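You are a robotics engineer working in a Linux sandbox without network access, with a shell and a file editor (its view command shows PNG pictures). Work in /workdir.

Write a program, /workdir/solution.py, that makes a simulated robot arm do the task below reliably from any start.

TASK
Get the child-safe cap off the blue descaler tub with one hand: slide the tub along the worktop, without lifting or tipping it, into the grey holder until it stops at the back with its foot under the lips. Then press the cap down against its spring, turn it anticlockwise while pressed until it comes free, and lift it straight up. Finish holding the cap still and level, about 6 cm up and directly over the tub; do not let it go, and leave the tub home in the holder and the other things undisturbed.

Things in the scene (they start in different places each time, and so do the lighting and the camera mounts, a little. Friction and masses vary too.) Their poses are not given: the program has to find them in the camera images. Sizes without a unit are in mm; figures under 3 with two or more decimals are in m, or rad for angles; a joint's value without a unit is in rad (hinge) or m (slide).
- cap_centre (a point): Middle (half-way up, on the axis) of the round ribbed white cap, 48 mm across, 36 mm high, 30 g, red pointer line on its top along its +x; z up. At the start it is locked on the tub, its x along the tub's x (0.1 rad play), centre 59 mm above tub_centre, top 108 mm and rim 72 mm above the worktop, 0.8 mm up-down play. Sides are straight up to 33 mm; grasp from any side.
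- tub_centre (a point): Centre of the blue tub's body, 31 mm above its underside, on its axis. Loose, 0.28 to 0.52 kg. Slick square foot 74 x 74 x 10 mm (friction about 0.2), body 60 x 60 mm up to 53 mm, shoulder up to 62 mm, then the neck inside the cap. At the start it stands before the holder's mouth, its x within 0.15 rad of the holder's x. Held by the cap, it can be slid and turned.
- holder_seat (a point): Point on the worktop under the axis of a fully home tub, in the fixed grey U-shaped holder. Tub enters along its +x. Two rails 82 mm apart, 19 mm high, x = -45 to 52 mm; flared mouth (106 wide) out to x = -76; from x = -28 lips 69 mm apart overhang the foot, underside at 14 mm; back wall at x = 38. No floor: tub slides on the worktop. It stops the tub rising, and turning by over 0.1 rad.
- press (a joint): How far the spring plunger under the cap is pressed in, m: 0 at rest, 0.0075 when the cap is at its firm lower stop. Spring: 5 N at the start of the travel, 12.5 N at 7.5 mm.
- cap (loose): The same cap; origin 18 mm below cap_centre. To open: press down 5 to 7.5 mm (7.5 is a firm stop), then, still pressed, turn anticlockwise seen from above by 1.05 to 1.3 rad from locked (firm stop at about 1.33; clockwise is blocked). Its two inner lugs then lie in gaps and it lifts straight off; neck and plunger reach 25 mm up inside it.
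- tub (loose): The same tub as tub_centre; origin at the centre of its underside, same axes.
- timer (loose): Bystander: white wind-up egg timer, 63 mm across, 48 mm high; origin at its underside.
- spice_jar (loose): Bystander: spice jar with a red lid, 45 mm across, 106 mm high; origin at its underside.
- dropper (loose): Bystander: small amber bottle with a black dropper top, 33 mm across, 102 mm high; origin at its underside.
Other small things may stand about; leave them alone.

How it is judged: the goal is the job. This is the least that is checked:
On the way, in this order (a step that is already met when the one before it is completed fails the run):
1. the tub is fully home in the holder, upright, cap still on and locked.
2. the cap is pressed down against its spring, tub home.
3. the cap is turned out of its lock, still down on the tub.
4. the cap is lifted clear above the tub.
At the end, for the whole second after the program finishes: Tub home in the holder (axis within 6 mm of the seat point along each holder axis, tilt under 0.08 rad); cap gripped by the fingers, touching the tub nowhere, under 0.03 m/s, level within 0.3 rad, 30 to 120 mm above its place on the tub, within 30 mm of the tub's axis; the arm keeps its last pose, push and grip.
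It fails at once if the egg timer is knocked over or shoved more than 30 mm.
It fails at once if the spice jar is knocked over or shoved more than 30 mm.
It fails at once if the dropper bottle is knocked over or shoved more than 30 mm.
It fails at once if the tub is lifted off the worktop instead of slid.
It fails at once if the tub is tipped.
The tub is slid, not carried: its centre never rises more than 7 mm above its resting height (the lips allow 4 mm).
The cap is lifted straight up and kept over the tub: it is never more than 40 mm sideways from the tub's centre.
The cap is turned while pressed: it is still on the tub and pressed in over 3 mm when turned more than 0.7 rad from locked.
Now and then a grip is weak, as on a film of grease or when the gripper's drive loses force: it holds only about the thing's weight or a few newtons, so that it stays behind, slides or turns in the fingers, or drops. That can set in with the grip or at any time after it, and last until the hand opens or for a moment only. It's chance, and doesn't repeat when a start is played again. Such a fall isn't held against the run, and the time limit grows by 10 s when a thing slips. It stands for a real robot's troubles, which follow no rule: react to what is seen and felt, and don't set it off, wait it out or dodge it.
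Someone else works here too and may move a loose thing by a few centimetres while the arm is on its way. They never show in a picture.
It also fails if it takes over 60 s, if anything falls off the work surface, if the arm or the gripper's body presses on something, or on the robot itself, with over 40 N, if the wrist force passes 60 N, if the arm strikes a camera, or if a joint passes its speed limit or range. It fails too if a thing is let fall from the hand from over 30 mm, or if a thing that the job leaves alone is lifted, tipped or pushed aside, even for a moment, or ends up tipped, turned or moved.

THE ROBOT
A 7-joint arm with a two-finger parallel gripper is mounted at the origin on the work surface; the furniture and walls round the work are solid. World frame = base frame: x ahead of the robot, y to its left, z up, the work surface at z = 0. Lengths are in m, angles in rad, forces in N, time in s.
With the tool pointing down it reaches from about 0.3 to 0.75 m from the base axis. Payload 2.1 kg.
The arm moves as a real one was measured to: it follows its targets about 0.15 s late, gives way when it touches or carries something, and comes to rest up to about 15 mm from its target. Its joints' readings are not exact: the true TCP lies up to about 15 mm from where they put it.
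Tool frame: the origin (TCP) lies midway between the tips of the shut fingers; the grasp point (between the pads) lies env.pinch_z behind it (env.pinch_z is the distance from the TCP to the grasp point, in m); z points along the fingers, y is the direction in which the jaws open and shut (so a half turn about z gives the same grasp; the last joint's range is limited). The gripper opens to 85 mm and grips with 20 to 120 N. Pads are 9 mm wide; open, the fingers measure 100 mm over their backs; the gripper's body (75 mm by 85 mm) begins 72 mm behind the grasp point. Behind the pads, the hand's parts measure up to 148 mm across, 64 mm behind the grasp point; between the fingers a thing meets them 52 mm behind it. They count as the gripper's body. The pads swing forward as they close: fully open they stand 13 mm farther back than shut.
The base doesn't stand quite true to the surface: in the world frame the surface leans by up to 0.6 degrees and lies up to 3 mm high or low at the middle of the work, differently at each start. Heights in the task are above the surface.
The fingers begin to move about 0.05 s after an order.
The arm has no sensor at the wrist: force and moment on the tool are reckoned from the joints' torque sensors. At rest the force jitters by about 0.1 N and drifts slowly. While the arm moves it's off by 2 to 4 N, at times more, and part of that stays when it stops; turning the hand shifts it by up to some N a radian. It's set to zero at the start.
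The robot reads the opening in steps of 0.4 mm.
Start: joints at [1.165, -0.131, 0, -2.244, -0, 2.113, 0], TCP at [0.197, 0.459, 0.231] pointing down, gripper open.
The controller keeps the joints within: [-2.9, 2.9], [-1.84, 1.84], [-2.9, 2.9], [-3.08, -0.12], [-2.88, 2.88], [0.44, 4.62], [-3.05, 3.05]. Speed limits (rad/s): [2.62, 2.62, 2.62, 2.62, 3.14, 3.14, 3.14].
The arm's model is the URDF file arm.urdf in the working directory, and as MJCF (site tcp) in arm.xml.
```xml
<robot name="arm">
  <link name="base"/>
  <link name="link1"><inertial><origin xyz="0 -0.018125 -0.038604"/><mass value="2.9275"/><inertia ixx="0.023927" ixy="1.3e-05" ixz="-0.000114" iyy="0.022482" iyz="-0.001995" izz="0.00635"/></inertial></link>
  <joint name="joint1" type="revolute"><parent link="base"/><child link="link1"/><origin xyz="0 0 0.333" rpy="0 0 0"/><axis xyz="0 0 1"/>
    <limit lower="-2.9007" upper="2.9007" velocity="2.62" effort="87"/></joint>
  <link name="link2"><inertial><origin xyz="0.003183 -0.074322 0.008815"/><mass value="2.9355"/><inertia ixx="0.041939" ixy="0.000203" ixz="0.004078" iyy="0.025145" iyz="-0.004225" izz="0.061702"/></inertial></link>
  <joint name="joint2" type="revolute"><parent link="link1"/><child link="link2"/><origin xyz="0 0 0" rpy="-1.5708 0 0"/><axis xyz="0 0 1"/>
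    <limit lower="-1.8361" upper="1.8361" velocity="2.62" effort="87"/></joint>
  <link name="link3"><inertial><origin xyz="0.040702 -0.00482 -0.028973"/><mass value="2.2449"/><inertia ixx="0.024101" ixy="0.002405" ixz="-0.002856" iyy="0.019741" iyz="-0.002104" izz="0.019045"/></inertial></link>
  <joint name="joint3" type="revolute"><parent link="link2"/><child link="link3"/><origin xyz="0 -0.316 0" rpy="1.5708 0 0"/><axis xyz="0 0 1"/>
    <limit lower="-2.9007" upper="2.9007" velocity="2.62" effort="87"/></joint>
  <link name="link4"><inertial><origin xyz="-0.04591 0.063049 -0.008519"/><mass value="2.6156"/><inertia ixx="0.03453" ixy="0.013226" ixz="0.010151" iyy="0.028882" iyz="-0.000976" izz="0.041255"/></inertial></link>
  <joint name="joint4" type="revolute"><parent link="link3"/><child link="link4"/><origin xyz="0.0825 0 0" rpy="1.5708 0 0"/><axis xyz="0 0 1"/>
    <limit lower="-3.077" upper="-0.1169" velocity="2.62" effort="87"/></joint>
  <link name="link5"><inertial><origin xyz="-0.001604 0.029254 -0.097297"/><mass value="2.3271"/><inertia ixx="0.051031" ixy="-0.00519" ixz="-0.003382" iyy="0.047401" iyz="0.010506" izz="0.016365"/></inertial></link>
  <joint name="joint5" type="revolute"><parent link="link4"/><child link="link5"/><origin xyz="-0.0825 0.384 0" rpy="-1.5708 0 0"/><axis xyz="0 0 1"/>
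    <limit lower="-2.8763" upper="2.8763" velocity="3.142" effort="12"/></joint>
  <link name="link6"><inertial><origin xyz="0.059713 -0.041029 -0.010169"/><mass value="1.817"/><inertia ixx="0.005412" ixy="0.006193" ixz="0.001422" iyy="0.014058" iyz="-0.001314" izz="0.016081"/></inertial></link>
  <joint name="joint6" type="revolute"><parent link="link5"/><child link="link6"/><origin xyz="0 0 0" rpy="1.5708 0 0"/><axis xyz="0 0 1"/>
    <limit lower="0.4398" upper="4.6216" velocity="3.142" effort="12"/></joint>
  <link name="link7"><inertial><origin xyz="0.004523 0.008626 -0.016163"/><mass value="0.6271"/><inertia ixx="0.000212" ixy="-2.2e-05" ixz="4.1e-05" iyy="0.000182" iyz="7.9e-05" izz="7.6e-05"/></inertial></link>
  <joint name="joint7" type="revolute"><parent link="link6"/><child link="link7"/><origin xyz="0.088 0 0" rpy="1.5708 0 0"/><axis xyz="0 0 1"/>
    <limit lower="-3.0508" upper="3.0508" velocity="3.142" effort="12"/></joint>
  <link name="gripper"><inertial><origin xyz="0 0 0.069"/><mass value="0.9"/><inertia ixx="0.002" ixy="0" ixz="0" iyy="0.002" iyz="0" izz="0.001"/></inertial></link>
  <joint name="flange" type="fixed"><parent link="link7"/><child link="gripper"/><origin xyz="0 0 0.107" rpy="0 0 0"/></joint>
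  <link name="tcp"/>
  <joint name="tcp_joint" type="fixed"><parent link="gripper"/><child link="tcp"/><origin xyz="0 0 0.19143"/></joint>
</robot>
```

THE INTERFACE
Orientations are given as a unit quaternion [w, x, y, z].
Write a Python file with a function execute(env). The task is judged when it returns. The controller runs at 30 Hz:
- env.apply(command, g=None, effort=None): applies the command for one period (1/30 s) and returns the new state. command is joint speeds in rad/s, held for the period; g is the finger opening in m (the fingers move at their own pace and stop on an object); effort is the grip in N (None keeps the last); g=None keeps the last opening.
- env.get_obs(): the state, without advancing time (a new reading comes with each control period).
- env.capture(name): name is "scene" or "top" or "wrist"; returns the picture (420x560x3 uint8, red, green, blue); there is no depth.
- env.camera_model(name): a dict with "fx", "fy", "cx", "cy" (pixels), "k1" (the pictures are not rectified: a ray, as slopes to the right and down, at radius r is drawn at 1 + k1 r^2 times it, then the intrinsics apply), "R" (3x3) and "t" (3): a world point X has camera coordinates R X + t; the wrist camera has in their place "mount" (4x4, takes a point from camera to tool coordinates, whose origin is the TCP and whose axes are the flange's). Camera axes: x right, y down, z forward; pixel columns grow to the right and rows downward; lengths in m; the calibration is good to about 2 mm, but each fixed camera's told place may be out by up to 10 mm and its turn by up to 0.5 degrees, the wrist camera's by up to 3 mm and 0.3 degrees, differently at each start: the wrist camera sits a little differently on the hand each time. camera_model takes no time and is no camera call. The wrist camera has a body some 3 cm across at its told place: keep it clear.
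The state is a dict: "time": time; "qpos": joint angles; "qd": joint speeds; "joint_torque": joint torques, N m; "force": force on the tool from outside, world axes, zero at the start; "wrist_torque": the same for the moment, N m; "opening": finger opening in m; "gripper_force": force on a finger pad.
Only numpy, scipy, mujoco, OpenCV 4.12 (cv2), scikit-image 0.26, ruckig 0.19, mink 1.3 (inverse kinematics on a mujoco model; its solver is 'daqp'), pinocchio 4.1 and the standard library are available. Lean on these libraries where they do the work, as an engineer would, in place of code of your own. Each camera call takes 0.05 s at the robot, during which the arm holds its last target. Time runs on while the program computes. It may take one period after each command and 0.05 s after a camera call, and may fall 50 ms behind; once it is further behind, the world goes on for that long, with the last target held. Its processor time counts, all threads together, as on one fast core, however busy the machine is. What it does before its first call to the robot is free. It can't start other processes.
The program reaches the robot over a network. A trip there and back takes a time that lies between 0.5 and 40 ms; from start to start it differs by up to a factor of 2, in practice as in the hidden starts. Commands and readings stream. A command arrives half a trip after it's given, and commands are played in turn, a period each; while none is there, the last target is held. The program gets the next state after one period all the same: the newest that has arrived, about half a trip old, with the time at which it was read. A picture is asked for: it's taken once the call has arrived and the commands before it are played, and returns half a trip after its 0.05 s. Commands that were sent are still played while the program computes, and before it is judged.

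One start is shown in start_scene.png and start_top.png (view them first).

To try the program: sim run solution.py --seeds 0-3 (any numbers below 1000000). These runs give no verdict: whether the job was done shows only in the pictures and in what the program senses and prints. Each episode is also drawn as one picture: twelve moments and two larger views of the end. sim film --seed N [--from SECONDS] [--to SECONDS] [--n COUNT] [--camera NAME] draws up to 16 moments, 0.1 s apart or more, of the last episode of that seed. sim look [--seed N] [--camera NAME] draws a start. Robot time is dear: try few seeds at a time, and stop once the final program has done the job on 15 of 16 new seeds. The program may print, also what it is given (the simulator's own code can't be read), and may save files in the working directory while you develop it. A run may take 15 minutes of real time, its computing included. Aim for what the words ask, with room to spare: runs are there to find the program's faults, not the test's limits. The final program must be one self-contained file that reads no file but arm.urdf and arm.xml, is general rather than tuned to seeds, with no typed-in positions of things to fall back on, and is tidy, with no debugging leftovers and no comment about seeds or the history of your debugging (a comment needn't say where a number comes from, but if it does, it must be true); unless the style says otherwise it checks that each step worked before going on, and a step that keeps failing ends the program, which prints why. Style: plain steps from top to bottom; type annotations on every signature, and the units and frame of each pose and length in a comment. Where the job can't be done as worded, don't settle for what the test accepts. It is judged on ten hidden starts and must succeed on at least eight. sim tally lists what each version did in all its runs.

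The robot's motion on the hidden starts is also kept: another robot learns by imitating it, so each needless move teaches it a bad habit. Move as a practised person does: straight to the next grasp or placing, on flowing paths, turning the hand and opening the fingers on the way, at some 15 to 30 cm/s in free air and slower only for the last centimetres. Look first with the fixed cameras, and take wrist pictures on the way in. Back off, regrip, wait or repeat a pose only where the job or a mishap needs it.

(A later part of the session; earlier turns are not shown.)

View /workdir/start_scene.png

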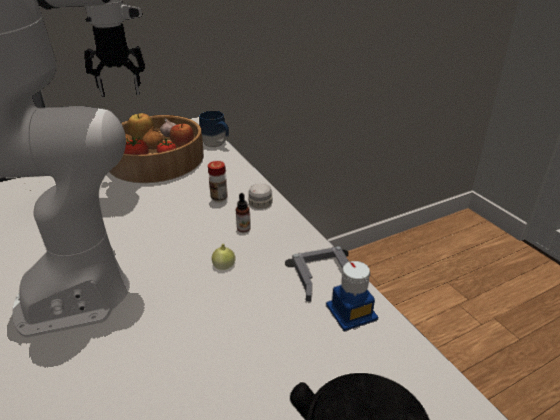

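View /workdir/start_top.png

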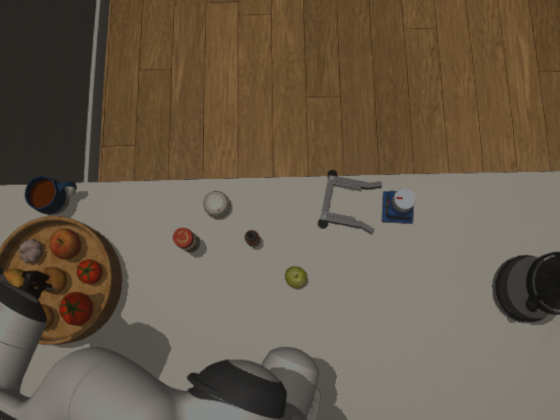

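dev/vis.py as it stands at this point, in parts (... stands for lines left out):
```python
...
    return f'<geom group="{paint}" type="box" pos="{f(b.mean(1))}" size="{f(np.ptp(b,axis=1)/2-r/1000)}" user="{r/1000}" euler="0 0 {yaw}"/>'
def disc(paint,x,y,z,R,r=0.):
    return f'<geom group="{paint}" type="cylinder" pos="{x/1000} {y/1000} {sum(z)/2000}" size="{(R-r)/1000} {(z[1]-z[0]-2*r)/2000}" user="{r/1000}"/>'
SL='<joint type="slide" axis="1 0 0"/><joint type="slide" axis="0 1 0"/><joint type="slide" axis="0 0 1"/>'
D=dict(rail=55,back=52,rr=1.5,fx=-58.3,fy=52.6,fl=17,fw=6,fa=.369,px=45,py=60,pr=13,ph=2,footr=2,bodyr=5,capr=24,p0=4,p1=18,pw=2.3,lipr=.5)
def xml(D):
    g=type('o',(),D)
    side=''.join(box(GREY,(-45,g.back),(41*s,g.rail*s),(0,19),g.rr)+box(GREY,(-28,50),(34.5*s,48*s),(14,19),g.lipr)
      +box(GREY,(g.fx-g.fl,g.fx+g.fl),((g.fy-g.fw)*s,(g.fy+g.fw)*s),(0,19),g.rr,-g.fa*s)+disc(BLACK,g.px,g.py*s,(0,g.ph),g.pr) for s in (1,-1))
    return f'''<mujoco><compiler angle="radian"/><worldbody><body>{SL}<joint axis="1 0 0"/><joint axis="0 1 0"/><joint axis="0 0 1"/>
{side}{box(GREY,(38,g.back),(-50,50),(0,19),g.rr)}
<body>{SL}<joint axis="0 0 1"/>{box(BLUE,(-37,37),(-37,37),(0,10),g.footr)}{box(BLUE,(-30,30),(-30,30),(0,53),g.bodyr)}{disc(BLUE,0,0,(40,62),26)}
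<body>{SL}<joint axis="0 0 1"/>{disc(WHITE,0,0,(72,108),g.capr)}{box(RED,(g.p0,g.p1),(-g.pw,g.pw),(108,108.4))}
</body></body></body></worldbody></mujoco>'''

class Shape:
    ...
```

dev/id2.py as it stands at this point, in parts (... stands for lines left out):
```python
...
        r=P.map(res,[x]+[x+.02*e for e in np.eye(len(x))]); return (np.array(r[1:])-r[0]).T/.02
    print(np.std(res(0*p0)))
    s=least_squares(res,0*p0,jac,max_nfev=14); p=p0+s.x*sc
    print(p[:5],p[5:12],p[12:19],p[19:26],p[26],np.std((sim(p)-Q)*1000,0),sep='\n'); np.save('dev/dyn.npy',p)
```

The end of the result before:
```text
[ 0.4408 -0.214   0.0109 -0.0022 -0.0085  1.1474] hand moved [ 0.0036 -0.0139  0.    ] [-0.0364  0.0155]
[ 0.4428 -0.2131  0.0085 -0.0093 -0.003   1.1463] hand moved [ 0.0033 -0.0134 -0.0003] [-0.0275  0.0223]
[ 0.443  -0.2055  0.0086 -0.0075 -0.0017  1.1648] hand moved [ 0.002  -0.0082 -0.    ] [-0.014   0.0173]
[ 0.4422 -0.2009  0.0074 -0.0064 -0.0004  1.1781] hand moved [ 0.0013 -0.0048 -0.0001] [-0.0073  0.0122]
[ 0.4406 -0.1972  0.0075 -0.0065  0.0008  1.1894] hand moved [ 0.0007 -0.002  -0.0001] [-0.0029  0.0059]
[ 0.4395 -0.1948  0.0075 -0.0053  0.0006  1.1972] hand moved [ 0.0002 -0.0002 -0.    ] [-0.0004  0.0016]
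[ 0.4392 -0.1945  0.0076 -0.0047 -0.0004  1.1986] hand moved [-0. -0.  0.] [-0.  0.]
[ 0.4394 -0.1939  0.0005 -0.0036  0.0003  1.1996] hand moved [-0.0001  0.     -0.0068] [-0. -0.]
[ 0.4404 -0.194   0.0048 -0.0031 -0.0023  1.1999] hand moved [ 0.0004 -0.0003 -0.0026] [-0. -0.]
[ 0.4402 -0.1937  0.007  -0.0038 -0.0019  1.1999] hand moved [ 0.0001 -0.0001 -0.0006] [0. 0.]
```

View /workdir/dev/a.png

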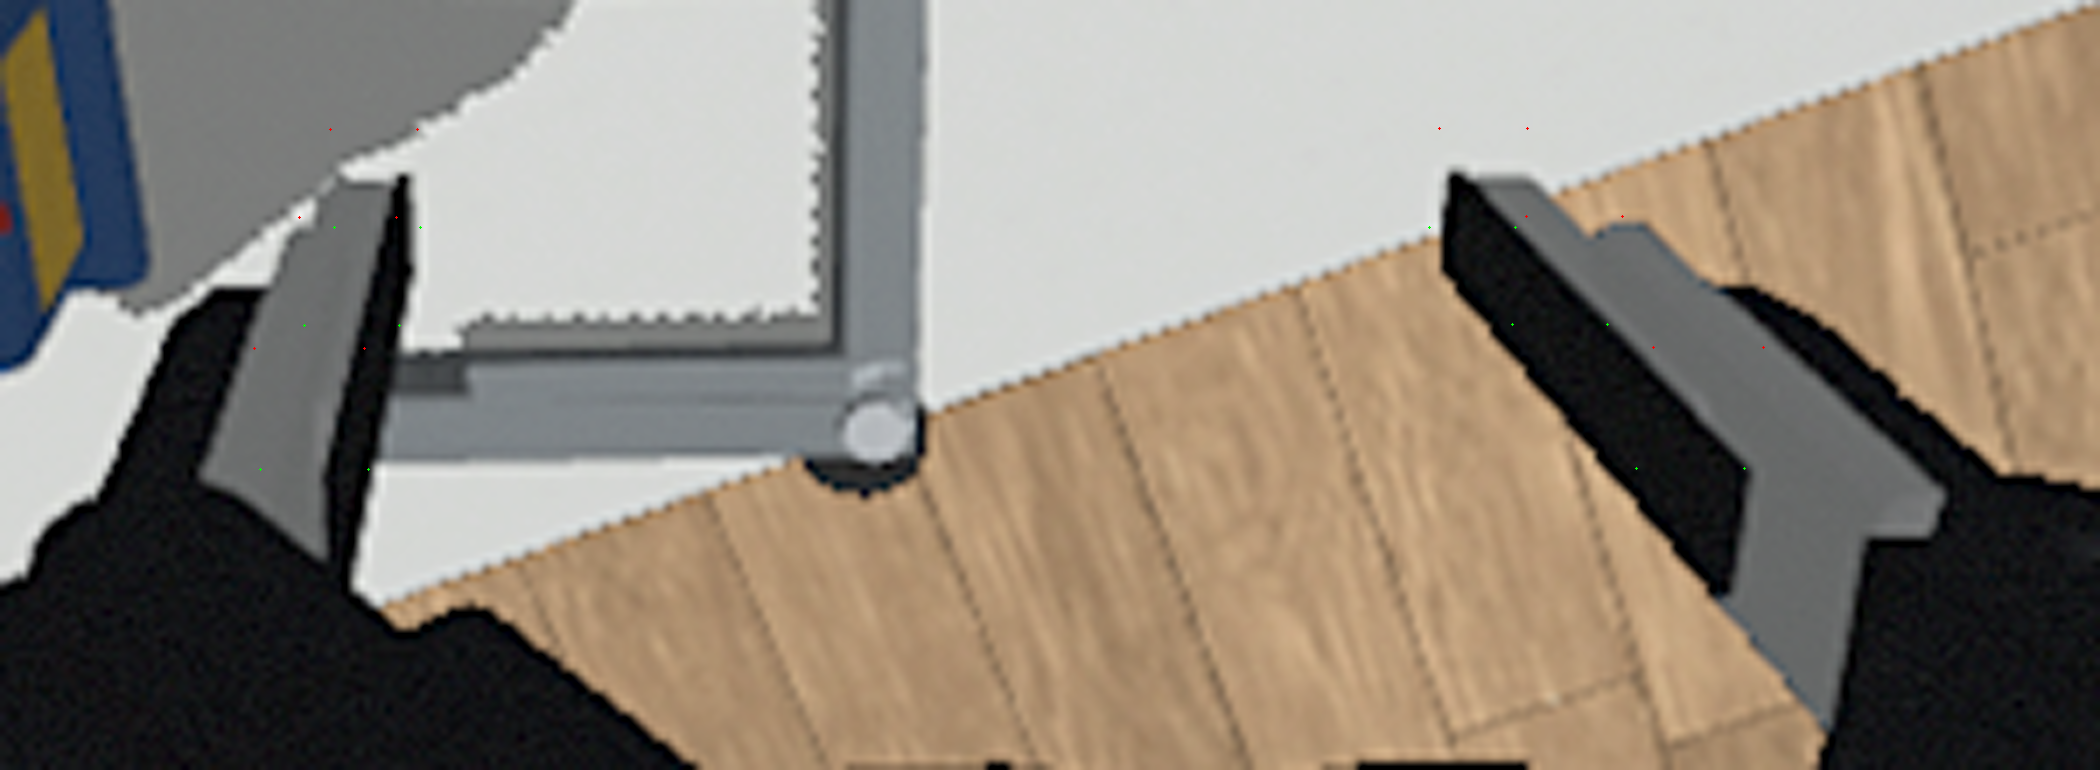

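```bash
cd /workdir; cat > solution.py <<'E'
"""Slide the descaler tub into its holder, then press, turn and lift off its child-safe cap.

Units are m, rad, N and s unless a comment says otherwise. "World" is the base frame as the joint
readings give it; wrist pictures are placed in it too, so the readings' offsets cancel out.
A "pose" is [x, y, z, yaw] of the downward-pointing TCP in the world.
"""
from dataclasses import dataclass
from typing import Any, Callable

import cv2
import mujoco
import numpy as np
from ruckig import InputParameter, Ruckig, Trajectory
from scipy.spatial.transform import Rotation

Array = np.ndarray
cv2.setNumThreads(1)

PERIOD = 1 / 30          # s, of the controller
PICTURE_TIME = 0.05      # s, of a camera call
TRIES = 4                # per step

CAP_RIM = 0.072          # m above the worktop, cap on the tub and unpressed
CAP_HEIGHT = 0.036       # m
CAP_WIDTH = 0.048        # m
POINTER_RADIUS = 0.011   # m from the cap's axis to the middle of its red line
GRASP_HEIGHT = 0.006     # m, TCP above the cap's rim: the fingers clear the tub's shoulder when pressing
HOVER = 0.06             # m, TCP above the grasp pose at the end of the swing across
HOME_X = 0.001           # m along the holder's x, tub's axis when its foot meets the back wall
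PRESS_TRAVEL = 0.0075    # m, to the cap's firm lower stop
PRESS_FORCE = 17.0       # N, a little over the spring's 12.5 N
OPEN_TURN = 1.19         # rad from locked, amid the 1.05 to 1.3 where the lugs are free
LIFT = 0.06              # m, cap above its place on the tub at the end
WIDE_OPEN = 0.085        # m, finger opening
GRIP = 60.0              # N


class StepFailed(Exception):
    """A step did not work, and may be tried again."""


class GiveUp(Exception):
    """The job cannot go on."""


def wrap(angle: float) -> float:
    """The same angle within half a turn of zero."""
    return (angle + np.pi) % (2 * np.pi) - np.pi


def about_z(angle: float) -> Array:
    """Rotation matrix about the z axis."""
    c, s = np.cos(angle), np.sin(angle)
    return np.array([[c, -s, 0], [s, c, 0], [0, 0, 1]])


# ---------------------------------------------------------------- the arm

@dataclass
class Stroke:
    """A smooth rest-to-rest change of pose. Strokes add up, so overlapping ones blend."""
    change: Array        # [x, y, z in m, yaw in rad], world
    start: float         # s
    progress: Trajectory  # from 0 to 1

    @property
    def end(self) -> float:
        return self.start + self.progress.duration

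    def at(self, time: float) -> Array:
        """Rows: the change made so far, its speed and its acceleration."""
        return np.outer(self.progress.at_time(np.clip(time - self.start, 0, self.progress.duration)), self.change)


class Arm:
    """Follows a sum of strokes, making up for the arm's lag, springiness and joint friction."""

    # The arm's response, fitted to a recorded motion: springs and dampers at the joints and the flange.
    DELAY = 0.072                                                     # s
    JOINT_SPRING = np.array([40, 30, 50, 25, 35, 25, 10])             # N m/rad
    JOINT_DAMPER = np.array([4.9, 6.1, 4.8, 5.6, 3.0, 1.8, 0.9])      # N m s/rad
    JOINT_FRICTION = np.array([0.8, 1.0, 0.8, 0.9, 0.7, 0.9, 0.45])   # N m
    FLANGE_SPRING = np.array([670, 670, 670, 13, 13, 13])             # N/m, N m/rad
    FLANGE_DAMPER = np.array([26, 26, 26, 1.7, 1.7, 1.7])             # N s/m, N m s/rad
    USED = [0, 1, 3, 4, 5, 6]                                         # joint 3 stays where it starts
    TOP_SPEED = 2.3                                                   # rad/s

    def __init__(self, env: Any) -> None:
        self.env = env
        self.model = mujoco.MjModel.from_xml_path("arm.xml")
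        self.model.opt.gravity[:] = 0
        self.data = mujoco.MjData(self.model)
        self.state = env.get_obs()
        self.target = self.state["qpos"].copy()    # rad, the controller's joint target
        self.planned = self.target.copy()          # rad, joints on the planned path
        self.origin = self.pose()                  # pose to which the strokes are added
        self.strokes: list[Stroke] = []
        self.trim = np.zeros(6)                    # m and rad, world: learnt offset of the target
        self.touching = False                      # in contact the position trim is frozen
        self.push = np.zeros(3)                    # N, world: force to exert at the TCP
        self.opening = WIDE_OPEN                   # m, ordered

    @property
    def time(self) -> float:
        return self.state["time"]

    def tool(self, joints: Array) -> tuple[Array, Array]:
        """The TCP's position (m) and rotation matrix in the world."""
        self.data.qpos[:] = joints
        mujoco.mj_kinematics(self.model, self.data)
        return self.data.site_xpos[0].copy(), self.data.site_xmat[0].reshape(3, 3).copy()

    def pose(self, joints: Array | None = None) -> Array:
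        """The pose at the given joint angles, or at the latest reading."""
        position, rotation = self.tool(self.state["qpos"] if joints is None else joints)
        return np.r_[position, np.arctan2(rotation[1, 0], rotation[0, 0])]

    def miss(self, joints: Array, pose: Array) -> tuple[Array, Array]:
        """The twist (m, rad, world) that takes the TCP at `joints` to `pose`, and its Jacobian there."""
        position, rotation = self.tool(joints)
        mujoco.mj_comPos(self.model, self.data)
        jacobian = np.zeros((6, 7))
        mujoco.mj_jacSite(self.model, self.data, jacobian[:3], jacobian[3:], 0)
        turn = Rotation.from_matrix(about_z(pose[3]) @ np.diag([1, -1, -1]) @ rotation.T)
        return np.r_[pose[:3] - position, turn.as_rotvec()], jacobian

    def plan_at(self, time: float) -> Array:
        """Rows: the planned pose, speed and acceleration."""
        return sum((stroke.at(time) for stroke in self.strokes), np.outer([1, 0, 0], self.origin))

    @property
    def goal(self) -> Array:
        """The pose at which the plan ends."""
        return sum((stroke.change for stroke in self.strokes), self.origin.copy())

    @property
    def time_left(self) -> float:
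        return max((stroke.end for stroke in self.strokes), default=0.0) - self.time

    def move_by(self, change: Array, speed: float, at_least: float = 0.3, after: float = 0.0) -> Stroke:
        """Add a stroke (m, rad, world) at `speed` m/s; a rad of yaw counts as 0.08 m."""
        length = max(np.linalg.norm(change[:3]), 0.08 * abs(change[3]), 1e-3)
        limits = InputParameter(1)
        limits.current_position, limits.target_position = [0.0], [1.0]
        limits.max_velocity = [speed / length]
        limits.max_acceleration = [3 * speed / length]
        limits.max_jerk = [min(15 * speed / length, 32 / at_least ** 3)]
        progress = Trajectory(1)
        Ruckig(1).calculate(limits, progress)
        self.strokes.append(Stroke(np.array(change, float), self.time + self.DELAY + after, progress))
        return self.strokes[-1]

    def move_to(self, pose: Array, speed: float, at_least: float = 0.3) -> Stroke:
        """Add the stroke that makes the plan end at `pose`."""
        return self.move_by(pose - self.goal, speed, at_least)

    def halt(self) -> None:
        """Drop the plan and any push, and stay where the hand is."""
        self.origin, self.strokes, self.push = self.pose(), [], np.zeros(3)

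    def step(self, ahead: float = 0.0) -> None:
        """Command one period of the plan, aiming `ahead` s further along it."""
        def twist(motion: Array) -> Array:
            return np.r_[motion[:3], 0, 0, motion[3]]

        error, _ = self.miss(self.state["qpos"], self.plan_at(self.time)[0])
        pose, speed, acceleration = self.plan_at(self.time + PERIOD + self.DELAY + ahead)
        inverse = np.zeros((7, 6))
        for _ in range(3):
            rest, jacobian = self.miss(self.planned, pose)
            inverse[self.USED] = np.linalg.inv(jacobian[:, self.USED])
            self.planned += inverse @ rest

        flange = np.zeros((6, 7))
        mujoco.mj_jacBody(self.model, self.data, flange[:3], flange[3:], self.model.body("gripper").id)
        spring = np.diag(self.JOINT_SPRING) + flange.T * self.FLANGE_SPRING @ flange
        damper = np.diag(self.JOINT_DAMPER) + flange.T * self.FLANGE_DAMPER @ flange
        self.data.qvel[:], self.data.qacc[:] = inverse @ twist(speed), inverse @ twist(acceleration)
        mujoco.mj_inverse(self.model, self.data)
        heading = self.data.qvel + 4.0 * inverse @ error
        torque = (self.data.qfrc_inverse + damper @ self.data.qvel + jacobian[:3].T @ self.push
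                  + 0.85 * self.JOINT_FRICTION * np.tanh(heading / 0.02))

        learning = np.r_[[0.0 if self.touching else 1.5] * 3, [1.5] * 3]    # 1/s
        self.trim = np.clip(self.trim + PERIOD * learning * np.clip(error, -0.004, 0.004), -0.02, 0.02)
        wanted = self.planned + np.linalg.solve(spring, torque) + inverse @ (self.trim + 0.3 * error)
        command = (wanted - self.target) / PERIOD
        command /= max(1.0, np.abs(command).max() / self.TOP_SPEED)
        self.target += command * PERIOD
        self.state = self.env.apply(command, g=self.opening, effort=GRIP)

    def run(self, duration: float) -> None:
        """Follow the plan for `duration` s."""
        until = self.time + duration
        while self.time < until - PERIOD / 2:
            self.step()

    def wrist_picture(self) -> tuple[Array, Array]:
        """A wrist picture taken without breaking stride, and the joint angles at its moment."""
        self.step(ahead=PICTURE_TIME / 2)
        before = self.state
        image = self.env.capture("wrist")
        self.state = self.env.get_obs()
        return image, before["qpos"] + before["qd"] * max(self.time - PICTURE_TIME - before["time"], 0)


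# ---------------------------------------------------------------- seeing

WHITE, GREY, BLACK, BLUE, RED = range(5)    # paints; the worktop counts as white


class View:
    """A picture with the camera's rotation and centre (m) in the frame of the things it shows."""

    def __init__(self, image: Array, lens: dict, rotation: Array, centre: Array) -> None:
        self.rotation, self.centre, self.k1 = rotation, centre, lens["k1"]
        self.focal, self.middle = np.array([lens["fx"], lens["fy"]]), np.array([lens["cx"], lens["cy"]])
        self.size = np.array(image.shape[1::-1])
        r, g, b = cv2.split(image.astype(np.float32))
        self.dark = -(r + g + b + 45)
        self.blue = np.maximum(b - r, 0) / 25
        self.red = np.maximum(r - g, 0) / 50
        self.reddish = (r > 2 * np.maximum(g, b) + 15).astype(np.uint8)
        self.hand = cv2.dilate((cv2.blur(self.dark, (3, 3)) > -100).astype(np.uint8), np.ones((7, 7), np.uint8))

    def project(self, points: Array) -> Array:
        """Pixels of points (m)."""
        local = (points - self.centre) @ self.rotation
        slope = local[..., :2] / local[..., 2:]
        return slope * (1 + self.k1 * (slope ** 2).sum(-1, keepdims=True)) * self.focal + self.middle

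    def at_height(self, pixels: Array, height: float) -> Array:
        """The points (m) at z = `height` that are seen at `pixels`."""
        drawn = slope = (np.atleast_2d(pixels) - self.middle) / self.focal
        for _ in range(4):
            slope = drawn / (1 + self.k1 * (slope ** 2).sum(-1, keepdims=True))
        rays = np.c_[slope, np.ones(len(slope))] @ self.rotation.T
        return self.centre + rays * (height - self.centre[2]) / rays[:, 2:]

    def best_shift(self, pixels: Array, normals: Array, paint: int, reach: int) -> tuple[Array, float]:
        """The shift (pixels, up to `reach`) that lays an outline on edges of its paint, and the match, 0 to 1."""
        corner = np.floor(pixels.min(0)).astype(int)
        cells = np.round(pixels - corner).astype(int)
        template = np.zeros((*(cells.max(0)[::-1] + 1), 2), np.float32)
        template[cells[:, 1], cells[:, 0]] = normals
        size = np.array(template.shape[1::-1]) + 2 * reach
        patch = cv2.getRectSubPix(self.blue if paint == BLUE else self.dark, size, corner - reach + (size - 1) / 2)
        patch = cv2.GaussianBlur(patch if paint == BLUE else -4 * np.log(-patch), (0, 0), 1.0)
        slope = np.dstack([cv2.Sobel(patch, -1, 1, 0), cv2.Sobel(patch, -1, 0, 1)])
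        slope /= np.hypot(slope[..., :1], slope[..., 1:]) + 1.0
        _, match, _, best = cv2.minMaxLoc(cv2.matchTemplate(slope, template, cv2.TM_CCORR))
        return np.array(best, float) - reach, match / len(pixels)


@dataclass
class Outline:
    """Samples of a model's visible edges."""
    points: Array     # m, in the model's frame
    pixels: Array
    normals: Array    # unit, in the picture, towards the stronger paint
    paints: Array
    bodies: Array     # number of the body that carries each sample


class Shape:
    """A jointed model of boxes and discs, whose joint values are fitted to the edges in a picture."""

    def __init__(self, bodies: str) -> None:
        self.model = mujoco.MjModel.from_xml_string(
            f'<mujoco><compiler angle="radian"/><worldbody>{bodies}</worldbody></mujoco>')
        self.data = mujoco.MjData(self.model)
        samples, geoms = [], []    # each sample: a point on an edge (m) and the normals of the faces that meet there
        for geom, (size, kind) in enumerate(zip(self.model.geom_size, self.model.geom_type)):
            gap = 0.003 if size.max() > 0.01 else 0.001    # m between samples
            if kind == mujoco.mjtGeom.mjGEOM_BOX:
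                for axis, u, v in np.ndindex(3, 2, 2):
                    count = int(2 * size[axis] / gap)
                    for along in (2 * np.arange(count) + 1) / max(count, 1) - 1:
                        sample = np.roll([[along, 2 * u - 1, 2 * v - 1], [0, 2 * u - 1, 0], [0, 0, 2 * v - 1]], axis, 1)
                        samples.append([sample[0] * size, sample[1], sample[2]])
            else:
                for angle in np.arange(0, 2 * np.pi, 0.002 / size[0]):
                    out = about_z(angle)[:, 0]
                    samples += [[out * size[0] + [0, 0, up * size[1]], out, [0, 0, up]] for up in (-1, 1)]
            geoms += [geom] * (len(samples) - len(geoms))
        self.samples, self.geoms = np.array(samples), np.array(geoms)

    def outline(self, view: View, values: Array) -> Outline:
        """The edges between different paints that the view shows at the joint `values`."""
        model, data = self.model, self.data
        data.qpos[:] = values
        mujoco.mj_kinematics(model, data)
        placed = self.samples @ data.geom_xmat.reshape(-1, 3, 3).transpose(0, 2, 1)[self.geoms]
        points = data.geom_xpos[self.geoms] + placed[:, 0]
        facing = np.einsum("nfi,ni->nf", placed[:, 1:], points - view.centre)
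        rim = facing.prod(1) < 0
        geoms, faces = self.geoms[rim], placed[rim, 1:]
        out = np.einsum("nfi,nf->ni", faces, np.abs(facing[rim, ::-1]))
        out /= np.linalg.norm(out, axis=1, keepdims=True)
        points = points[rim] + out * model.geom_user[geoms]

        own, hit = model.geom_group[geoms], np.zeros(1, np.int32)
        behind = np.full(len(geoms), WHITE)
        for i, ray in enumerate(points + 2e-4 * out - view.centre):
            share = mujoco.mj_ray(model, data, view.centre, ray, None, 1, -1, hit)
            if share > 0:
                behind[i] = model.geom_group[hit[0]] if share > 0.999 else own[i]

        pixels = view.project(points)
        along = view.project(points + 1e-3 * np.cross(faces[:, 0], faces[:, 1])) - pixels
        normals = along[:, ::-1] * [1, -1] / np.linalg.norm(along, axis=1, keepdims=True)
        normals *= np.sign(((view.project(points + 1e-3 * out) - pixels) * normals).sum(1) * (behind - own))[:, None]
        paints = np.maximum(own, behind)
        column, row = np.clip(pixels, 0, view.size - 1).astype(int).T
        shown = ((own != behind) & (pixels > 4).all(1) & (pixels < view.size - 5).all(1)
                 & ((view.hand[row, column] == 0) | (paints == BLACK)))
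        return Outline(points[shown], pixels[shown], normals[shown], paints[shown], model.geom_bodyid[geoms[shown]])

    def sensitivity(self, view: View, outline: Outline) -> Array:
        """Pixels that each sample moves along its normal per m or rad of each joint."""
        hinged = self.model.jnt_type == mujoco.mjtJoint.mjJNT_HINGE
        points = outline.points[:, None]
        motion = np.where(hinged[:, None], np.cross(self.data.xaxis, points - self.data.xanchor), self.data.xaxis)
        motion *= (self.model.jnt_bodyid <= outline.bodies[:, None])[..., None]
        moved = view.project(points + 1e-5 * motion) - outline.pixels[:, None]
        return np.einsum("nji,ni->nj", moved, outline.normals) / 1e-5

    @staticmethod
    def edges_near(view: View, outline: Outline, reach: float) -> tuple[Array, Array]:
        """Offsets (pixels) along each normal, and the strength, 0 to 1, of the edge found at each."""
        offsets = np.arange(-reach - 1.5, reach + 1.6, 0.5)
        line = outline.pixels[:, None] + offsets[:, None] * outline.normals[:, None]
        beside = 0.7 * outline.normals[:, None, ::-1] * [1, -1]
        grey = outline.paints <= BLACK
        profile = np.zeros(line.shape[:2])
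        for channel, rows in ((view.dark, grey), (view.blue, outline.paints == BLUE), (view.red, outline.paints == RED)):
            for side in (-1, 0, 1) if rows.any() else ():
                spots = (line[rows] + side * beside[rows]).astype(np.float32)
                profile[rows] += cv2.remap(channel, spots, None, cv2.INTER_LINEAR, borderMode=cv2.BORDER_REPLICATE) / 3
        rise = profile[:, 3:] - profile[:, :-3]
        left, peak, right = rise[:, :-2], rise[:, 1:-1], rise[:, 2:]
        where = offsets[1:-4] + 0.75 + 0.25 * (left - right) / np.minimum(left - 2 * peak + right, -1e-6)
        strength = peak / np.where(grey[:, None], -(profile[:, 4:-1] + profile[:, 1:-4]) / 8, 1)
        return where, np.minimum(strength, 1) * ((peak > left) & (peak >= right) & (strength > 0.25))

    def fit(self, view: View, guess: Array, spread: Array, reaches: tuple = (6, 2.5)) -> tuple[Array, Array]:
        """Joint values near `guess` (give or take `spread`), and for each paint the share of its edges found."""
        values = guess.copy()
        for reach in reaches:
            outline, drawn = self.outline(view, values), values
            if len(outline.points) < 20:
                return guess, np.zeros(RED + 1)
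            moves = self.sensitivity(view, outline)
            where, strength = self.edges_near(view, outline, reach)
            rows, scaled = np.arange(len(where)), moves * spread
            for tolerance in np.geomspace(reach / 1.5, 0.6, 6):
                weights = strength / (1 + ((where - (moves @ (values - drawn))[:, None]) / tolerance) ** 2) ** 2
                best = weights.argmax(1)
                weighted = scaled.T * weights[rows, best]
                values = guess + spread * np.linalg.solve(weighted @ scaled + np.eye(len(guess)),
                                                          weighted @ (where[rows, best] - moves @ (guess - drawn)))
        found = (strength[rows, best] > 0) & (np.abs(where[rows, best] - moves @ (values - drawn)) < 1.2)
        counts = np.bincount(outline.paints, minlength=RED + 1)
        return values, np.bincount(outline.paints, found, RED + 1) / np.maximum(counts, 10)


def box(paint: int, x: tuple, y: tuple, z: tuple, rounding: float = 0.0, yaw: float = 0.0) -> str:
    """A box between the given limits (mm, body frame), with rounded edges (mm), turned about its middle."""
    limits = np.array([x, y, z]) / 1000
    middle, half = (" ".join(map(str, v)) for v in (limits.mean(1), np.ptp(limits, axis=1) / 2 - rounding / 1000))
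    return f'<geom type="box" group="{paint}" pos="{middle}" size="{half}" euler="0 0 {yaw}" user="{rounding / 1000}"/>'


def disc(paint: int, x: float, y: float, z: tuple, radius: float) -> str:
    """An upright cylinder (mm, body frame)."""
    return (f'<geom type="cylinder" group="{paint}" pos="{x / 1000} {y / 1000} {sum(z) / 2000}" '
            f'size="{radius / 1000} {(z[1] - z[0]) / 2000}" user="0"/>')


SLIDES = '<joint type="slide" axis="1 0 0"/><joint type="slide" axis="0 1 0"/><joint type="slide" axis="0 0 1"/>'
TILTS, YAW = '<joint axis="1 0 0"/><joint axis="0 1 0"/>', '<joint axis="0 0 1"/>'

# The open fingers' black pads, tool frame.
PADS = Shape(f"<body>{SLIDES}"
             + "".join(box(BLACK, (-4.5, 4.5), (42.7 * side, 44.3 * side), (-50.5, -13)) for side in (1, -1)) + "</body>")

# The holder carries the tub and the tub carries the cap. Sizes that the task leaves out are measured in pictures.
THINGS = Shape(
    f"<body>{SLIDES}{TILTS}{YAW}" + box(GREY, (38, 50.5), (-50, 50), (0, 19), 1.5)
    + "".join(box(GREY, (-45, 52), (41 * side, 55 * side), (0, 19), 1.5)
              + box(GREY, (-28, 48), (34.5 * side, 48 * side), (14, 19), 0.5)
              + box(GREY, (-75.3, -41.3), (46.6 * side, 58.6 * side), (0, 19), 1.5, -0.369 * side)
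              + disc(BLACK, 45, 60 * side, (0, 2), 12.5) for side in (1, -1))
    + f"<body>{SLIDES}{YAW}" + box(BLUE, (-37, 37), (-37, 37), (0, 10), 2)
    + box(BLUE, (-30, 30), (-30, 30), (0, 53), 6) + disc(BLUE, 0, 0, (40, 62), 26)
    + f"<body>{SLIDES}{YAW}" + disc(WHITE, 0, 0, (72, 108), 24) + box(RED, (4, 18), (-2.3, 2.3), (108, 108.4))
    + "</body></body></body>")


class Layout:
    """Where the things are: the joint values of THINGS. The parts below are views of `values`."""

    def __init__(self, values: Array) -> None:
        self.values = values.copy()
        self.seat = self.values[0:3]      # m, world
        self.angles = self.values[3:6]    # rad, world: the holder's tilts about x and y, and its yaw
        self.tub = self.values[6:10]      # x, y, z (m) and yaw (rad) in the holder's frame
        self.cap = self.values[10:14]     # x, y, z (m) and turn (rad) from its locked place, tub's frame

    @property
    def axes(self) -> Array:
        """The holder's rotation matrix in the world."""
        return Rotation.from_euler("XYZ", self.angles).as_matrix()

    def cap_pose(self) -> Array:
        """[x, y, z, yaw] in the world of the middle of the cap's rim."""
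        in_holder = self.tub[:3] + about_z(self.tub[3]) @ (self.cap[:3] + [0, 0, CAP_RIM])
        return np.r_[self.seat + self.axes @ in_holder, self.angles[2] + self.tub[3] + self.cap[3]]

    def put_cap(self, pose: Array, with_tub: bool) -> None:
        """Bring the cap's rim to a world pose, by sliding the tub or by moving the cap on it."""
        change = pose - self.cap_pose()
        change = np.r_[self.axes.T @ change[:3], wrap(change[3])]
        if with_tub:
            self.tub += change * [1, 1, 0, 1]
        else:
            self.cap += np.r_[about_z(-self.tub[3]) @ change[:3], change[3]]

    def tub_is_home(self) -> bool:
        return abs(self.tub[0]) < 0.0035 and abs(self.tub[1]) < 0.005


def spread(seat: float, tub: float, cap: float) -> Array:
    """How far off a layout may be, given the doubt (m) in the seat's, the tub's and the cap's place."""
    return np.r_[[seat] * 3, 0.004, 0.004, 0.03, tub, tub, 0.0005, 0.1, min(cap, 0.001), min(cap, 0.001), cap, 0.1]


def align(view: View, layout: Layout, paint: int, reach: int) -> float:
    """Shift the tub (BLUE) or the whole layout (GREY) to its best match within `reach` pixels; return the match."""
    outline = THINGS.outline(view, layout.values)
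    part = outline.paints == BLUE if paint == BLUE else outline.paints <= BLACK
    if part.sum() < 20:
        return 0.0
    shift, match = view.best_shift(outline.pixels[part], outline.normals[part], paint, reach)
    middle = outline.pixels[part].mean(0)
    before, after = view.at_height(np.array([middle, middle + shift]), outline.points[part, 2].mean())
    if paint == BLUE:
        layout.tub[:2] += (layout.axes.T @ (after - before))[:2]
    else:
        layout.seat += after - before
    return match


def find_things(view: View) -> Layout:
    """The layout in a fixed camera's picture: the blue thing in reach that best fits a tub before a holder."""
    _, _, stats, middles = cv2.connectedComponentsWithStats((view.blue > 1.4).astype(np.uint8))
    best, best_match = None, 0.0
    for middle in middles[1:][stats[1:, cv2.CC_STAT_AREA] > 100]:
        spot = view.at_height(middle, 0.02)[0] * [1, 1, 0]
        if not 0.25 < np.linalg.norm(spot) < 0.8:
            continue
        tubs = [Layout(np.r_[spot, 0, 0, yaw, np.zeros(8)]) for yaw in np.arange(0, np.pi / 2, 0.2)]
        for tub in tubs:
            tub.seat[0] -= 1.0    # keeps the holder out of the way while the tub alone is matched
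            tub.tub[:3] = tub.axes.T @ [1.0, 0, 0]
        matches = [align(view, tub, BLUE, 10) for tub in tubs]
        tub_pose = tubs[np.argmax(matches)].cap_pose() * [1, 1, 0, 1]
        for quarter, skew in np.ndindex(4, 5):
            yaw = wrap(tub_pose[3] + quarter * np.pi / 2 + (skew - 2) * 0.1)
            layout = Layout(np.r_[tub_pose[:3] + about_z(yaw) @ [0.15, 0, 0], 0, 0, yaw, -0.15, np.zeros(7)])
            match = align(view, layout, GREY, 30) * max(matches)
            if match > best_match:
                layout.put_cap(np.r_[tub_pose[:3], tub_pose[3] + quarter * np.pi / 2], with_tub=True)
                best, best_match = layout, match
    if best is None:
        raise StepFailed("no blue tub in sight")
    values, found = THINGS.fit(view, best.values, spread(0.003, 0.003, 0.0003), (3, 2, 2))
    if found[GREY] < 0.4 or found[BLUE] < 0.5:
        raise StepFailed("no tub before a holder in sight")
    return Layout(values)


def find_pointer(view: View, layout: Layout) -> Array | None:
    """Pixels of the red line on the cap: the largest red patch near the cap's top, if there is one."""
    _, labels, stats, middles = cv2.connectedComponentsWithStats(view.reddish)
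    top = view.project(layout.cap_pose()[:3] + [0, 0, CAP_HEIGHT])
    areas = stats[:, cv2.CC_STAT_AREA] * (np.linalg.norm(middles - top, axis=1) < 90)
    areas[0] = 0
    return cv2.findNonZero((labels == areas.argmax()).astype(np.uint8))[:, 0] if areas.max() > 40 else None


def place_cap_by_pointer(view: View, layout: Layout, pointer: Array) -> None:
    """Set the cap's turn from its red line's direction, and its height as if it lay on the tub's axis."""
    line = view.at_height(pointer, layout.cap_pose()[2] + CAP_HEIGHT)
    direction = np.linalg.eigh(np.cov(line[:, :2].T))[1][:, 1]
    turn = np.arctan2(direction[1], direction[0]) - layout.angles[2] - layout.tub[3]
    layout.cap[:] = [0, 0, 0, wrap(2 * (turn - OPEN_TURN / 2)) / 2 + OPEN_TURN / 2]
    rest = layout.cap_pose()
    middle = rest[:3] + about_z(rest[3]) @ [POINTER_RADIUS, 0, CAP_HEIGHT]
    ray = line.mean(0) - view.centre
    layout.cap[2] = view.centre[2] + ray[2] * (middle - view.centre)[:2] @ ray[:2] / (ray[:2] @ ray[:2]) - middle[2]


# ---------------------------------------------------------------- the job

class Job:
    """The arm, what is known of the things, and the steps of the task."""

    def __init__(self, env: Any) -> None:
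        self.env = env
        self.arm = Arm(env)
        self.lens = env.camera_model("wrist")
        self.mount = np.array(self.lens["mount"])    # camera to tool, m
        self.layout = Layout(np.zeros(14))
        self.held: Array | None = None               # the cap's rim less the TCP's pose, in axes that yaw with the hand
        self.mark = np.zeros(2)                      # pixel of the red line when the cap was gripped

    def wrist_view(self) -> tuple[View, Array]:
        """A wrist picture placed in the world, and the pose it was taken at."""
        image, joints = self.arm.wrist_picture()
        position, rotation = self.arm.tool(joints)
        view = View(image, self.lens, rotation @ self.mount[:3, :3], position + rotation @ self.mount[:3, 3])
        return view, self.arm.pose(joints)

    def refit(self, view: View, doubt: Array) -> bool:
        """Fit the layout to a view; keep the result if holder and tub both match."""
        values, found = THINGS.fit(view, self.layout.values, doubt)
        good = found[GREY] > 0.35 and found[BLUE] > 0.5
        if good:
            self.layout = Layout(values)
        return good

    def look_ahead(self) -> bool:
        """Update the layout on the way in, when the tub may have been moved."""
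        view, _ = self.wrist_view()
        known = Layout(self.layout.values)
        align(view, self.layout, GREY, 36)
        align(view, self.layout, BLUE, 60)
        if self.refit(view, spread(0.005, 0.005, 0.0003)):
            return True
        self.layout = known
        return False

    def look_at_loose_cap(self) -> None:
        """Update the layout when the fingers are open and the cap lies somehow on the tub."""
        view, _ = self.wrist_view()
        align(view, self.layout, BLUE, 25)
        pointer = find_pointer(view, self.layout)
        if pointer is not None:
            place_cap_by_pointer(view, self.layout, pointer)
        if pointer is None or not -0.012 < self.layout.cap[2] < 0.035:
            raise GiveUp("the cap is no longer upright on the tub")
        self.refit(view, spread(0.003, 0.003, 0.003))

    def look_while_holding(self, sliding: bool = False) -> None:
        """Update the layout with the cap in the hand, and check that it has not slipped."""
        view, pose = self.wrist_view()
        self.layout.put_cap(pose + np.r_[about_z(pose[3]) @ self.held[:3], self.held[3]], with_tub=sliding)
        pointer = find_pointer(view, self.layout)
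        if pointer is None or np.linalg.norm(pointer.mean(0) - self.mark) > 3.5:
            raise StepFailed("the cap slipped in the fingers")
        if not self.refit(view, spread(0.002, 0.002, 0.0005 if sliding else 0.002)):
            raise StepFailed("lost sight of the tub or the holder")
        offset = self.layout.cap_pose() - pose
        self.held += 0.5 * (np.r_[about_z(-pose[3]) @ offset[:3], offset[3]] - self.held)

    def hand_pose_for(self, layout: Layout) -> Array:
        """The pose at which the held cap is where `layout` has it."""
        cap = layout.cap_pose()
        yaw = self.arm.goal[3] + wrap(cap[3] - self.held[3] - self.arm.goal[3])
        return np.r_[cap[:3] - about_z(yaw) @ self.held[:3], yaw]

    def grasp_pose(self, yaw: float) -> Array:
        """The pose with the fingers round the cap."""
        return np.r_[self.layout.cap_pose()[:3] + [0, 0, GRASP_HEIGHT], yaw]

    def hold_on(self, duration: float) -> None:
        """Follow the plan for `duration` s, feeling all the while that the cap is gripped."""
        until = self.arm.time + duration
        while self.arm.time < until - PERIOD / 2:
            self.arm.step()
            if abs(self.arm.state["opening"] - CAP_WIDTH) > 0.004:
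                raise StepFailed("the cap is not between the fingers")

    def survey(self) -> None:
        """Find the things with a fixed camera, and the wrist camera's true place from the pads it sees."""
        for name in ("top", "scene", "top"):
            lens = self.env.camera_model(name)
            try:
                self.layout = find_things(View(self.env.capture(name), lens, lens["R"].T, -lens["R"].T @ lens["t"]))
                break
            except StepFailed as trouble:
                print(f"{name} camera: {trouble}")
        else:
            raise GiveUp("the tub and the holder were not found")
        view = View(self.arm.wrist_picture()[0], self.lens, self.mount[:3, :3], self.mount[:3, 3])
        shift, found = PADS.fit(view, np.zeros(3), np.full(3, 0.002), (10, 5, 2.5))
        if found[BLACK] > 0.5:
            self.mount[:3, 3] -= shift

    def reach(self) -> None:
        """Swing across and down round the cap, the jaws along the holder's x so that a pad does the pushing."""
        arm = self.arm
        across = self.layout.angles[2] + np.pi / 2
        bearing = np.arctan2(self.layout.seat[1], self.layout.seat[0])
        yaw = bearing + wrap(2 * (across - bearing)) / 2
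        above = np.array([0, 0, HOVER, 0])
        swing = arm.move_to(self.grasp_pose(yaw) + above, 0.3)
        arm.run(swing.end - arm.time - 0.9)
        give_up_at = swing.end + 2.0
        while True:
            seen = self.look_ahead()
            change = self.grasp_pose(yaw) + above - arm.goal
            if seen:
                arm.move_by(change, 0.15, 0.45)
            if seen and np.linalg.norm((arm.goal - arm.pose())[:2]) < 0.03:
                break
            if arm.time > give_up_at:
                raise GiveUp("the wrist camera does not see the tub")
            arm.run(0.15)
        descent = arm.move_by(-above, 0.12, 0.7)
        while descent.end - arm.time > 0.3:
            arm.run(0.15)
            if self.look_ahead():
                arm.move_to(self.grasp_pose(yaw), 0.15)

    def grip(self) -> None:
        """Close on the cap once the fingers are round it, and note how it sits in the hand."""
        arm = self.arm
        arm.run(arm.time_left - 0.15)
        settle_by = arm.time + 1.0
        while np.linalg.norm((arm.goal - arm.pose())[:3]) > 0.0015 and arm.time < settle_by:
            arm.step()
        arm.opening, arm.touching = 0.0, True
        close_by = arm.time + 1.5
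        while arm.state["gripper_force"] < GRIP / 2 and arm.time < close_by:
            arm.step()
        view, pose = self.wrist_view()
        if abs(arm.state["opening"] - CAP_WIDTH) > 0.004:
            raise StepFailed("the fingers missed the cap")
        if arm.state["gripper_force"] < GRIP / 2:
            raise StepFailed("the grip is weak")
        pointer = find_pointer(view, self.layout)
        if pointer is None or not self.refit(view, spread(0.003, 0.003, 0.001)):
            raise StepFailed("the gripped cap is not seen")
        offset = self.layout.cap_pose() - pose
        self.held, self.mark = np.r_[about_z(-pose[3]) @ offset[:3], offset[3]], pointer.mean(0)

    def regrip(self) -> None:
        """Open the hand where it is, find the cap on the tub and take it afresh."""
        arm = self.arm
        arm.halt()
        arm.opening, arm.touching, self.held = WIDE_OPEN, False, None
        open_by = arm.time + 1.0
        while arm.state["opening"] < WIDE_OPEN - 0.015 and arm.time < open_by:
            arm.step()
        for _ in range(2):
            self.look_at_loose_cap()
            arm.move_to(self.grasp_pose(arm.goal[3]), 0.1)
            arm.run(arm.time_left - 0.25)
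        self.grip()

    def slide_home(self) -> None:
        """Square the tub up to the holder's mouth while sliding it in to the back wall."""
        def home() -> Array:
            layout = Layout(self.layout.values)
            layout.tub[:], layout.cap[2] = [HOME_X + 0.0015, 0, 0, 0], -0.001
            return self.hand_pose_for(layout)

        arm = self.arm
        change = home() - arm.goal
        inward = self.layout.axes[:, 0] * (self.layout.axes[:, 0] @ change[:3])
        squaring = arm.move_by(change - np.r_[inward, 0], 0.07, 0.5)
        room = -0.09 - self.layout.tub[0]    # m that the tub may advance before it has to be square
        skewed = abs(self.layout.tub[1]) > 0.003 or abs(self.layout.tub[3]) > 0.05
        head_start = squaring.progress.duration - 0.3 - max(room, 0) / 0.15 if skewed else 0.0
        slide = arm.move_by(np.r_[inward, 0], 0.13, 0.6, after=max(head_start, 0))
        while slide.end - arm.time > 0.55:
            self.hold_on(0.25)
            self.look_while_holding(sliding=True)
            arm.move_to(home(), 0.05, 0.4)
        self.hold_on(arm.time_left)
        for _ in range(2):
            self.look_while_holding(sliding=True)
            if self.layout.tub_is_home():
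                return
            arm.move_by((home() - arm.pose()) * [1, 1, 0, 0], 0.05)
            self.hold_on(arm.time_left + 0.1)
        raise StepFailed("the tub stopped short of the back of the holder")

    def cap_at(self, height: float, turn: float) -> Array:
        """The pose that holds the cap on the tub's axis, `height` m above its place and turned by `turn` rad."""
        layout = Layout(self.layout.values)
        layout.cap[:] = [0, 0, height, turn]
        return self.hand_pose_for(layout)

    def ramp_push(self, force: float, duration: float) -> None:
        """Bring the downward push evenly to `force` N."""
        for down in np.linspace(-self.arm.push[2], force, round(duration / PERIOD) + 1)[1:]:
            self.arm.push = np.array([0, 0, -down])
            self.hold_on(PERIOD)
            if self.arm.pose()[2] < self.arm.goal[2] - 0.006:
                raise StepFailed("the fingers slid down the cap")

    def press(self) -> None:
        """Press the cap down to its stop."""
        self.arm.move_to(self.cap_at(-PRESS_TRAVEL, self.layout.cap[3]), 0.03, 0.5)
        self.ramp_push(PRESS_FORCE, 0.5)
        for extra in (0, 4, 8):
            self.ramp_push(PRESS_FORCE + extra, 0.15)
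            self.look_while_holding()
            if self.layout.cap[2] < -0.0055:
                return
        raise StepFailed("the cap does not go down")

    def turn(self) -> None:
        """Turn the pressed cap anticlockwise about its own axis until its lugs are in the gaps."""
        arm = self.arm
        for _ in range(3):
            stroke = arm.move_by((self.cap_at(0, OPEN_TURN) - arm.goal) * [1, 1, 0, 1], 0.1, 0.4)
            while stroke.end - arm.time > 0.45:
                self.hold_on(0.25)
                self.look_while_holding()
                arm.move_by((self.cap_at(0, OPEN_TURN) - arm.goal) * [0, 0, 0, 1], 0.1, 0.4)
            self.hold_on(arm.time_left)
            self.look_while_holding()
            if abs(self.layout.cap[3] - OPEN_TURN) < 0.07:
                return
            arm.origin[3] += arm.pose()[3] - arm.goal[3]
        raise StepFailed("the cap does not turn")

    def lift(self) -> None:
        """Let the spring up and lift the cap straight off."""
        arm = self.arm
        rise = arm.move_by((self.cap_at(LIFT, self.layout.cap[3]) - arm.goal) * [1, 1, 1, 0], 0.08, after=0.1)
        for down in np.linspace(-arm.push[2], 0, 10):
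            arm.push = np.array([0, 0, -down])
            self.hold_on(PERIOD)
        while arm.time < rise.end:
            self.hold_on(0.15)
            if arm.plan_at(arm.time)[0, 2] - arm.pose()[2] > 0.008:
                raise StepFailed("the cap is caught on the tub")
            self.look_while_holding()
        if abs(self.layout.cap[2] - LIFT) > 0.01 or np.linalg.norm(self.layout.cap[:2]) > 0.01:
            raise StepFailed("the cap is not where it should be, above the tub")


def execute(env: Any) -> None:
    job = Job(env)
    try:
        job.survey()
        job.reach()
        job.grip()
        job.slide_home()
        job.press()
        job.turn()
        job.lift()
        print("Done")
    except (GiveUp, StepFailed) as trouble:
        print(f"Stopped: {trouble}.")
E
cat > dev/off.py <<'E'
import sys; sys.path.insert(0,'.')
from solution import *
np.set_printoptions(precision=1,suppress=True,linewidth=200)
class Env:
    def __init__(s,seed):
        r=np.random.default_rng(seed); p=np.load('dev/dyn.npy'); k=lambda n:1+(seed>0)*r.uniform(-.25,.25,n)
        s.m=m=mujoco.MjModel.from_xml_path('arm.xml'); m.opt.gravity[:]=0; m.opt.timestep=1/360; m.opt.integrator=3
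        m.dof_solimp[:,:2]=.999; m.dof_solref[:,0]=.006
        s.d=mujoco.MjData(m); s.d.qpos[:]=[1.165,-.131,0,-2.244,0,2.113,0]; s.T=s.d.qpos.copy()
        s.Kx=np.repeat(p[1:3],3)*k(1)**.4; s.Dx=np.repeat(p[3:5],3); m.dof_frictionloss[:]=p[5:12]*k(7); m.dof_damping[:]=p[12:19]*k(1)**.4; s.b=p[19:26]*r.uniform(-1,1.2) if seed else p[19:26]
        s.buf=[s.T.copy()]*int(360*(.072+(seed>0)*r.uniform(-.01,.015)))
    def tick(s):
        m,d=s.m,s.d; s.buf.append(s.T.copy()); e=s.buf.pop(0)-d.qpos
        mujoco.mj_step1(m,d); J=np.zeros((6,7)); mujoco.mj_jacBody(m,d,J[:3],J[3:],m.body('gripper').id)
        d.qfrc_applied[:]=Arm.JOINT_SPRING*e+J.T@(s.Kx*(J@e)-s.Dx*(J@d.qvel))+d.qfrc_bias*0+s.b; mujoco.mj_step2(m,d)
    def get_obs(s): return dict(time=s.d.time,qpos=s.d.qpos.copy(),qd=s.d.qvel.copy())
    def apply(s,c,g=None,effort=None):
        for i in range(12): s.T+=c/360; s.tick()
        return s.get_obs()
    def capture(s,n):
        for i in range(18): s.tick()
for seed in range(4):
    a=Arm(Env(seed)); L=[]
    def go(T,pic=0):
        t=a.time;i=0
        while a.time<t+T:
            i+=1
            a.wrist_picture() if pic and i%7==0 else a.step()
            L.append(np.r_[a.time*10,a.miss(a.state['qpos'],a.plan_at(a.time)[0])[0]*1000])
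    def rep(n):
        x=np.array(L); print(n,'max',abs(x[:,1:]).max(0),'end',x[-1,1:]); L.clear()
        if len(sys.argv)>1 and seed==int(sys.argv[1]): print(x[::3])
    a.move_to(np.r_[.39,-.31,.138,-.37],.3); go(a.time_left-.9); go(.5,1); rep('swing')
    a.move_by(np.r_[0,0,-.06,0],.12,.7); go(a.time_left,1); rep('down '); go(.5); rep('wait ')
    a.touching=True; a.move_by(np.r_[.045,.12,0,-.1],.13); go(a.time_left,1); rep('slide')
    a.move_by(np.r_[0,0,-.0075,0],.03,.5); go(.7); rep('press')
    a.move_by(np.r_[0,0,0,1.2],.1); go(a.time_left,1); rep('turn ')
    a.move_by(np.r_[0,0,.068,0],.08); go(a.time_left,1); rep('lift '); go(1); rep('wait '); print()
E
python dev/off.py
```

```text
swing max [1.3 1.5 1.9 3.8 6.5 5.2] end [-0.6 -1.5  0.3 -1.  -1.3 -5.2]
down  max [1.5 1.5 0.7 1.3 1.6 5.8] end [-0.7 -0.6 -0.5 -0.9 -1.1 -4.4]
wait  max [0.7 0.6 0.5 0.9 1.1 4.4] end [-0.4 -0.3 -0.5 -0.8 -1.1 -3.6]
slide max [1.  0.7 1.4 1.7 3.  4.2] end [ 0.5  0.6  0.6 -1.3 -3.   0.2]
press max [0.7 0.8 0.6 1.3 3.  0.2] end [ 0.7  0.5  0.1 -0.  -0.2  0.2]
turn  max [0.9 0.5 0.1 0.3 0.7 5.4] end [ 0.9  0.4 -0.  -0.3 -0.7  4.6]
lift  max [1.3 1.4 1.3 3.8 8.5 4.5] end [-0.4  1.   1.2  1.8  4.1  3.8]
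wait  max [0.4 1.  1.3 1.8 4.1 3.8] end [-0.1  0.8  1.1  1.1  2.4  2.5]

swing max [ 2.6  2.   1.9  7.1 11.   3.5] end [-1.1 -0.9  0.8 -3.  -4.  -2. ]
down  max [2.6 0.7 0.8 3.6 4.5 1.3] end [-1.1 -0.1  0.1 -1.6 -2.  -0.6]
wait  max [1.1 0.2 0.4 2.  2.5 0.6] end [-0.7 -0.1  0.4 -2.  -2.5 -0.1]
slide max [1.8 2.6 0.4 2.1 2.7 3.4] end [ 0.8  1.4  0.  -1.1 -2.4  1.6]
press max [0.8 1.6 0.7 1.1 2.4 1.6] end [ 0.6  1.5  0.2 -0.1 -0.2  1.6]
turn  max [ 0.7  1.4  0.1  0.2  0.5 12.5] end [ 0.7  1.4 -0.1 -0.2 -0.5 -0.3]
lift  max [ 2.4  2.8  1.4  5.5 12.5  0.3] end [-1.   2.1  0.6  3.3  7.3 -0.3]
wait  max [0.9 2.1 0.7 3.3 7.3 0.3] end [-0.4  1.9  0.4  2.1  4.6 -0.3]

swing max [1.4 1.6 1.8 2.4 8.  4. ] end [-0.7 -1.2  0.4 -1.  -1.4  1.7]
down  max [1.7 0.9 1.  1.2 1.6 2.4] end [-1.1 -0.3 -0.3 -0.8 -1.   0.5]
wait  max [1.1 0.3 0.3 1.1 1.4 1.1] end [-0.7 -0.3 -0.1 -1.1 -1.4  1.1]
slide max [0.8 1.5 2.  1.9 3.8 3.1] end [ 0.4  0.5  1.1 -1.6 -3.8  0.1]
press max [0.4 0.8 1.1 1.6 3.8 0.1] end [ 0.4  0.5 -0.4  0.5  1.   0.1]
turn  max [0.9 0.4 0.2 0.3 0.8 4.9] end [ 0.9  0.3  0.1 -0.3 -0.8 -1. ]
lift  max [0.9 0.7 2.7 1.8 3.9 1. ] end [ 0.2  0.6  1.5  0.9  1.8 -1. ]
wait  max [0.3 0.6 1.6 0.9 1.8 1. ] end [ 0.3  0.5  1.6  0.7  1.5 -1. ]

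swing max [2.  1.7 2.8 4.4 7.6 2.2] end [-0.3 -1.7  0.3 -2.5 -3.3 -1. ]
down  max [1.6 1.4 0.7 2.6 3.3 1.3] end [-0.8 -0.6  0.3 -1.8 -2.2 -1.2]
wait  max [0.8 0.6 0.3 1.8 2.2 1.1] end [-0.6 -0.3  0.3 -1.8 -2.2 -0.5]
slide max [0.6 1.4 1.8 1.9 3.3 4.2] end [ 0.1  0.6  1.1 -1.4 -3.3  0.8]
press max [0.6 0.9 1.1 1.5 3.4 0.8] end [ 0.3  0.5 -0.7  0.5  1.2  0.7]
turn  max [0.7 0.4 0.5 0.3 0.7 7.9] end [ 0.7  0.3 -0.2 -0.3 -0.7  0.6]
lift  max [1.8 1.4 2.5 3.4 7.6 0.6] end [-1.3  1.2  1.5  1.8  4.   0.6]
wait  max [1.3 1.2 1.7 1.8 4.  0.6] end [-0.8  1.   1.7  1.   2.2  0.5]
```

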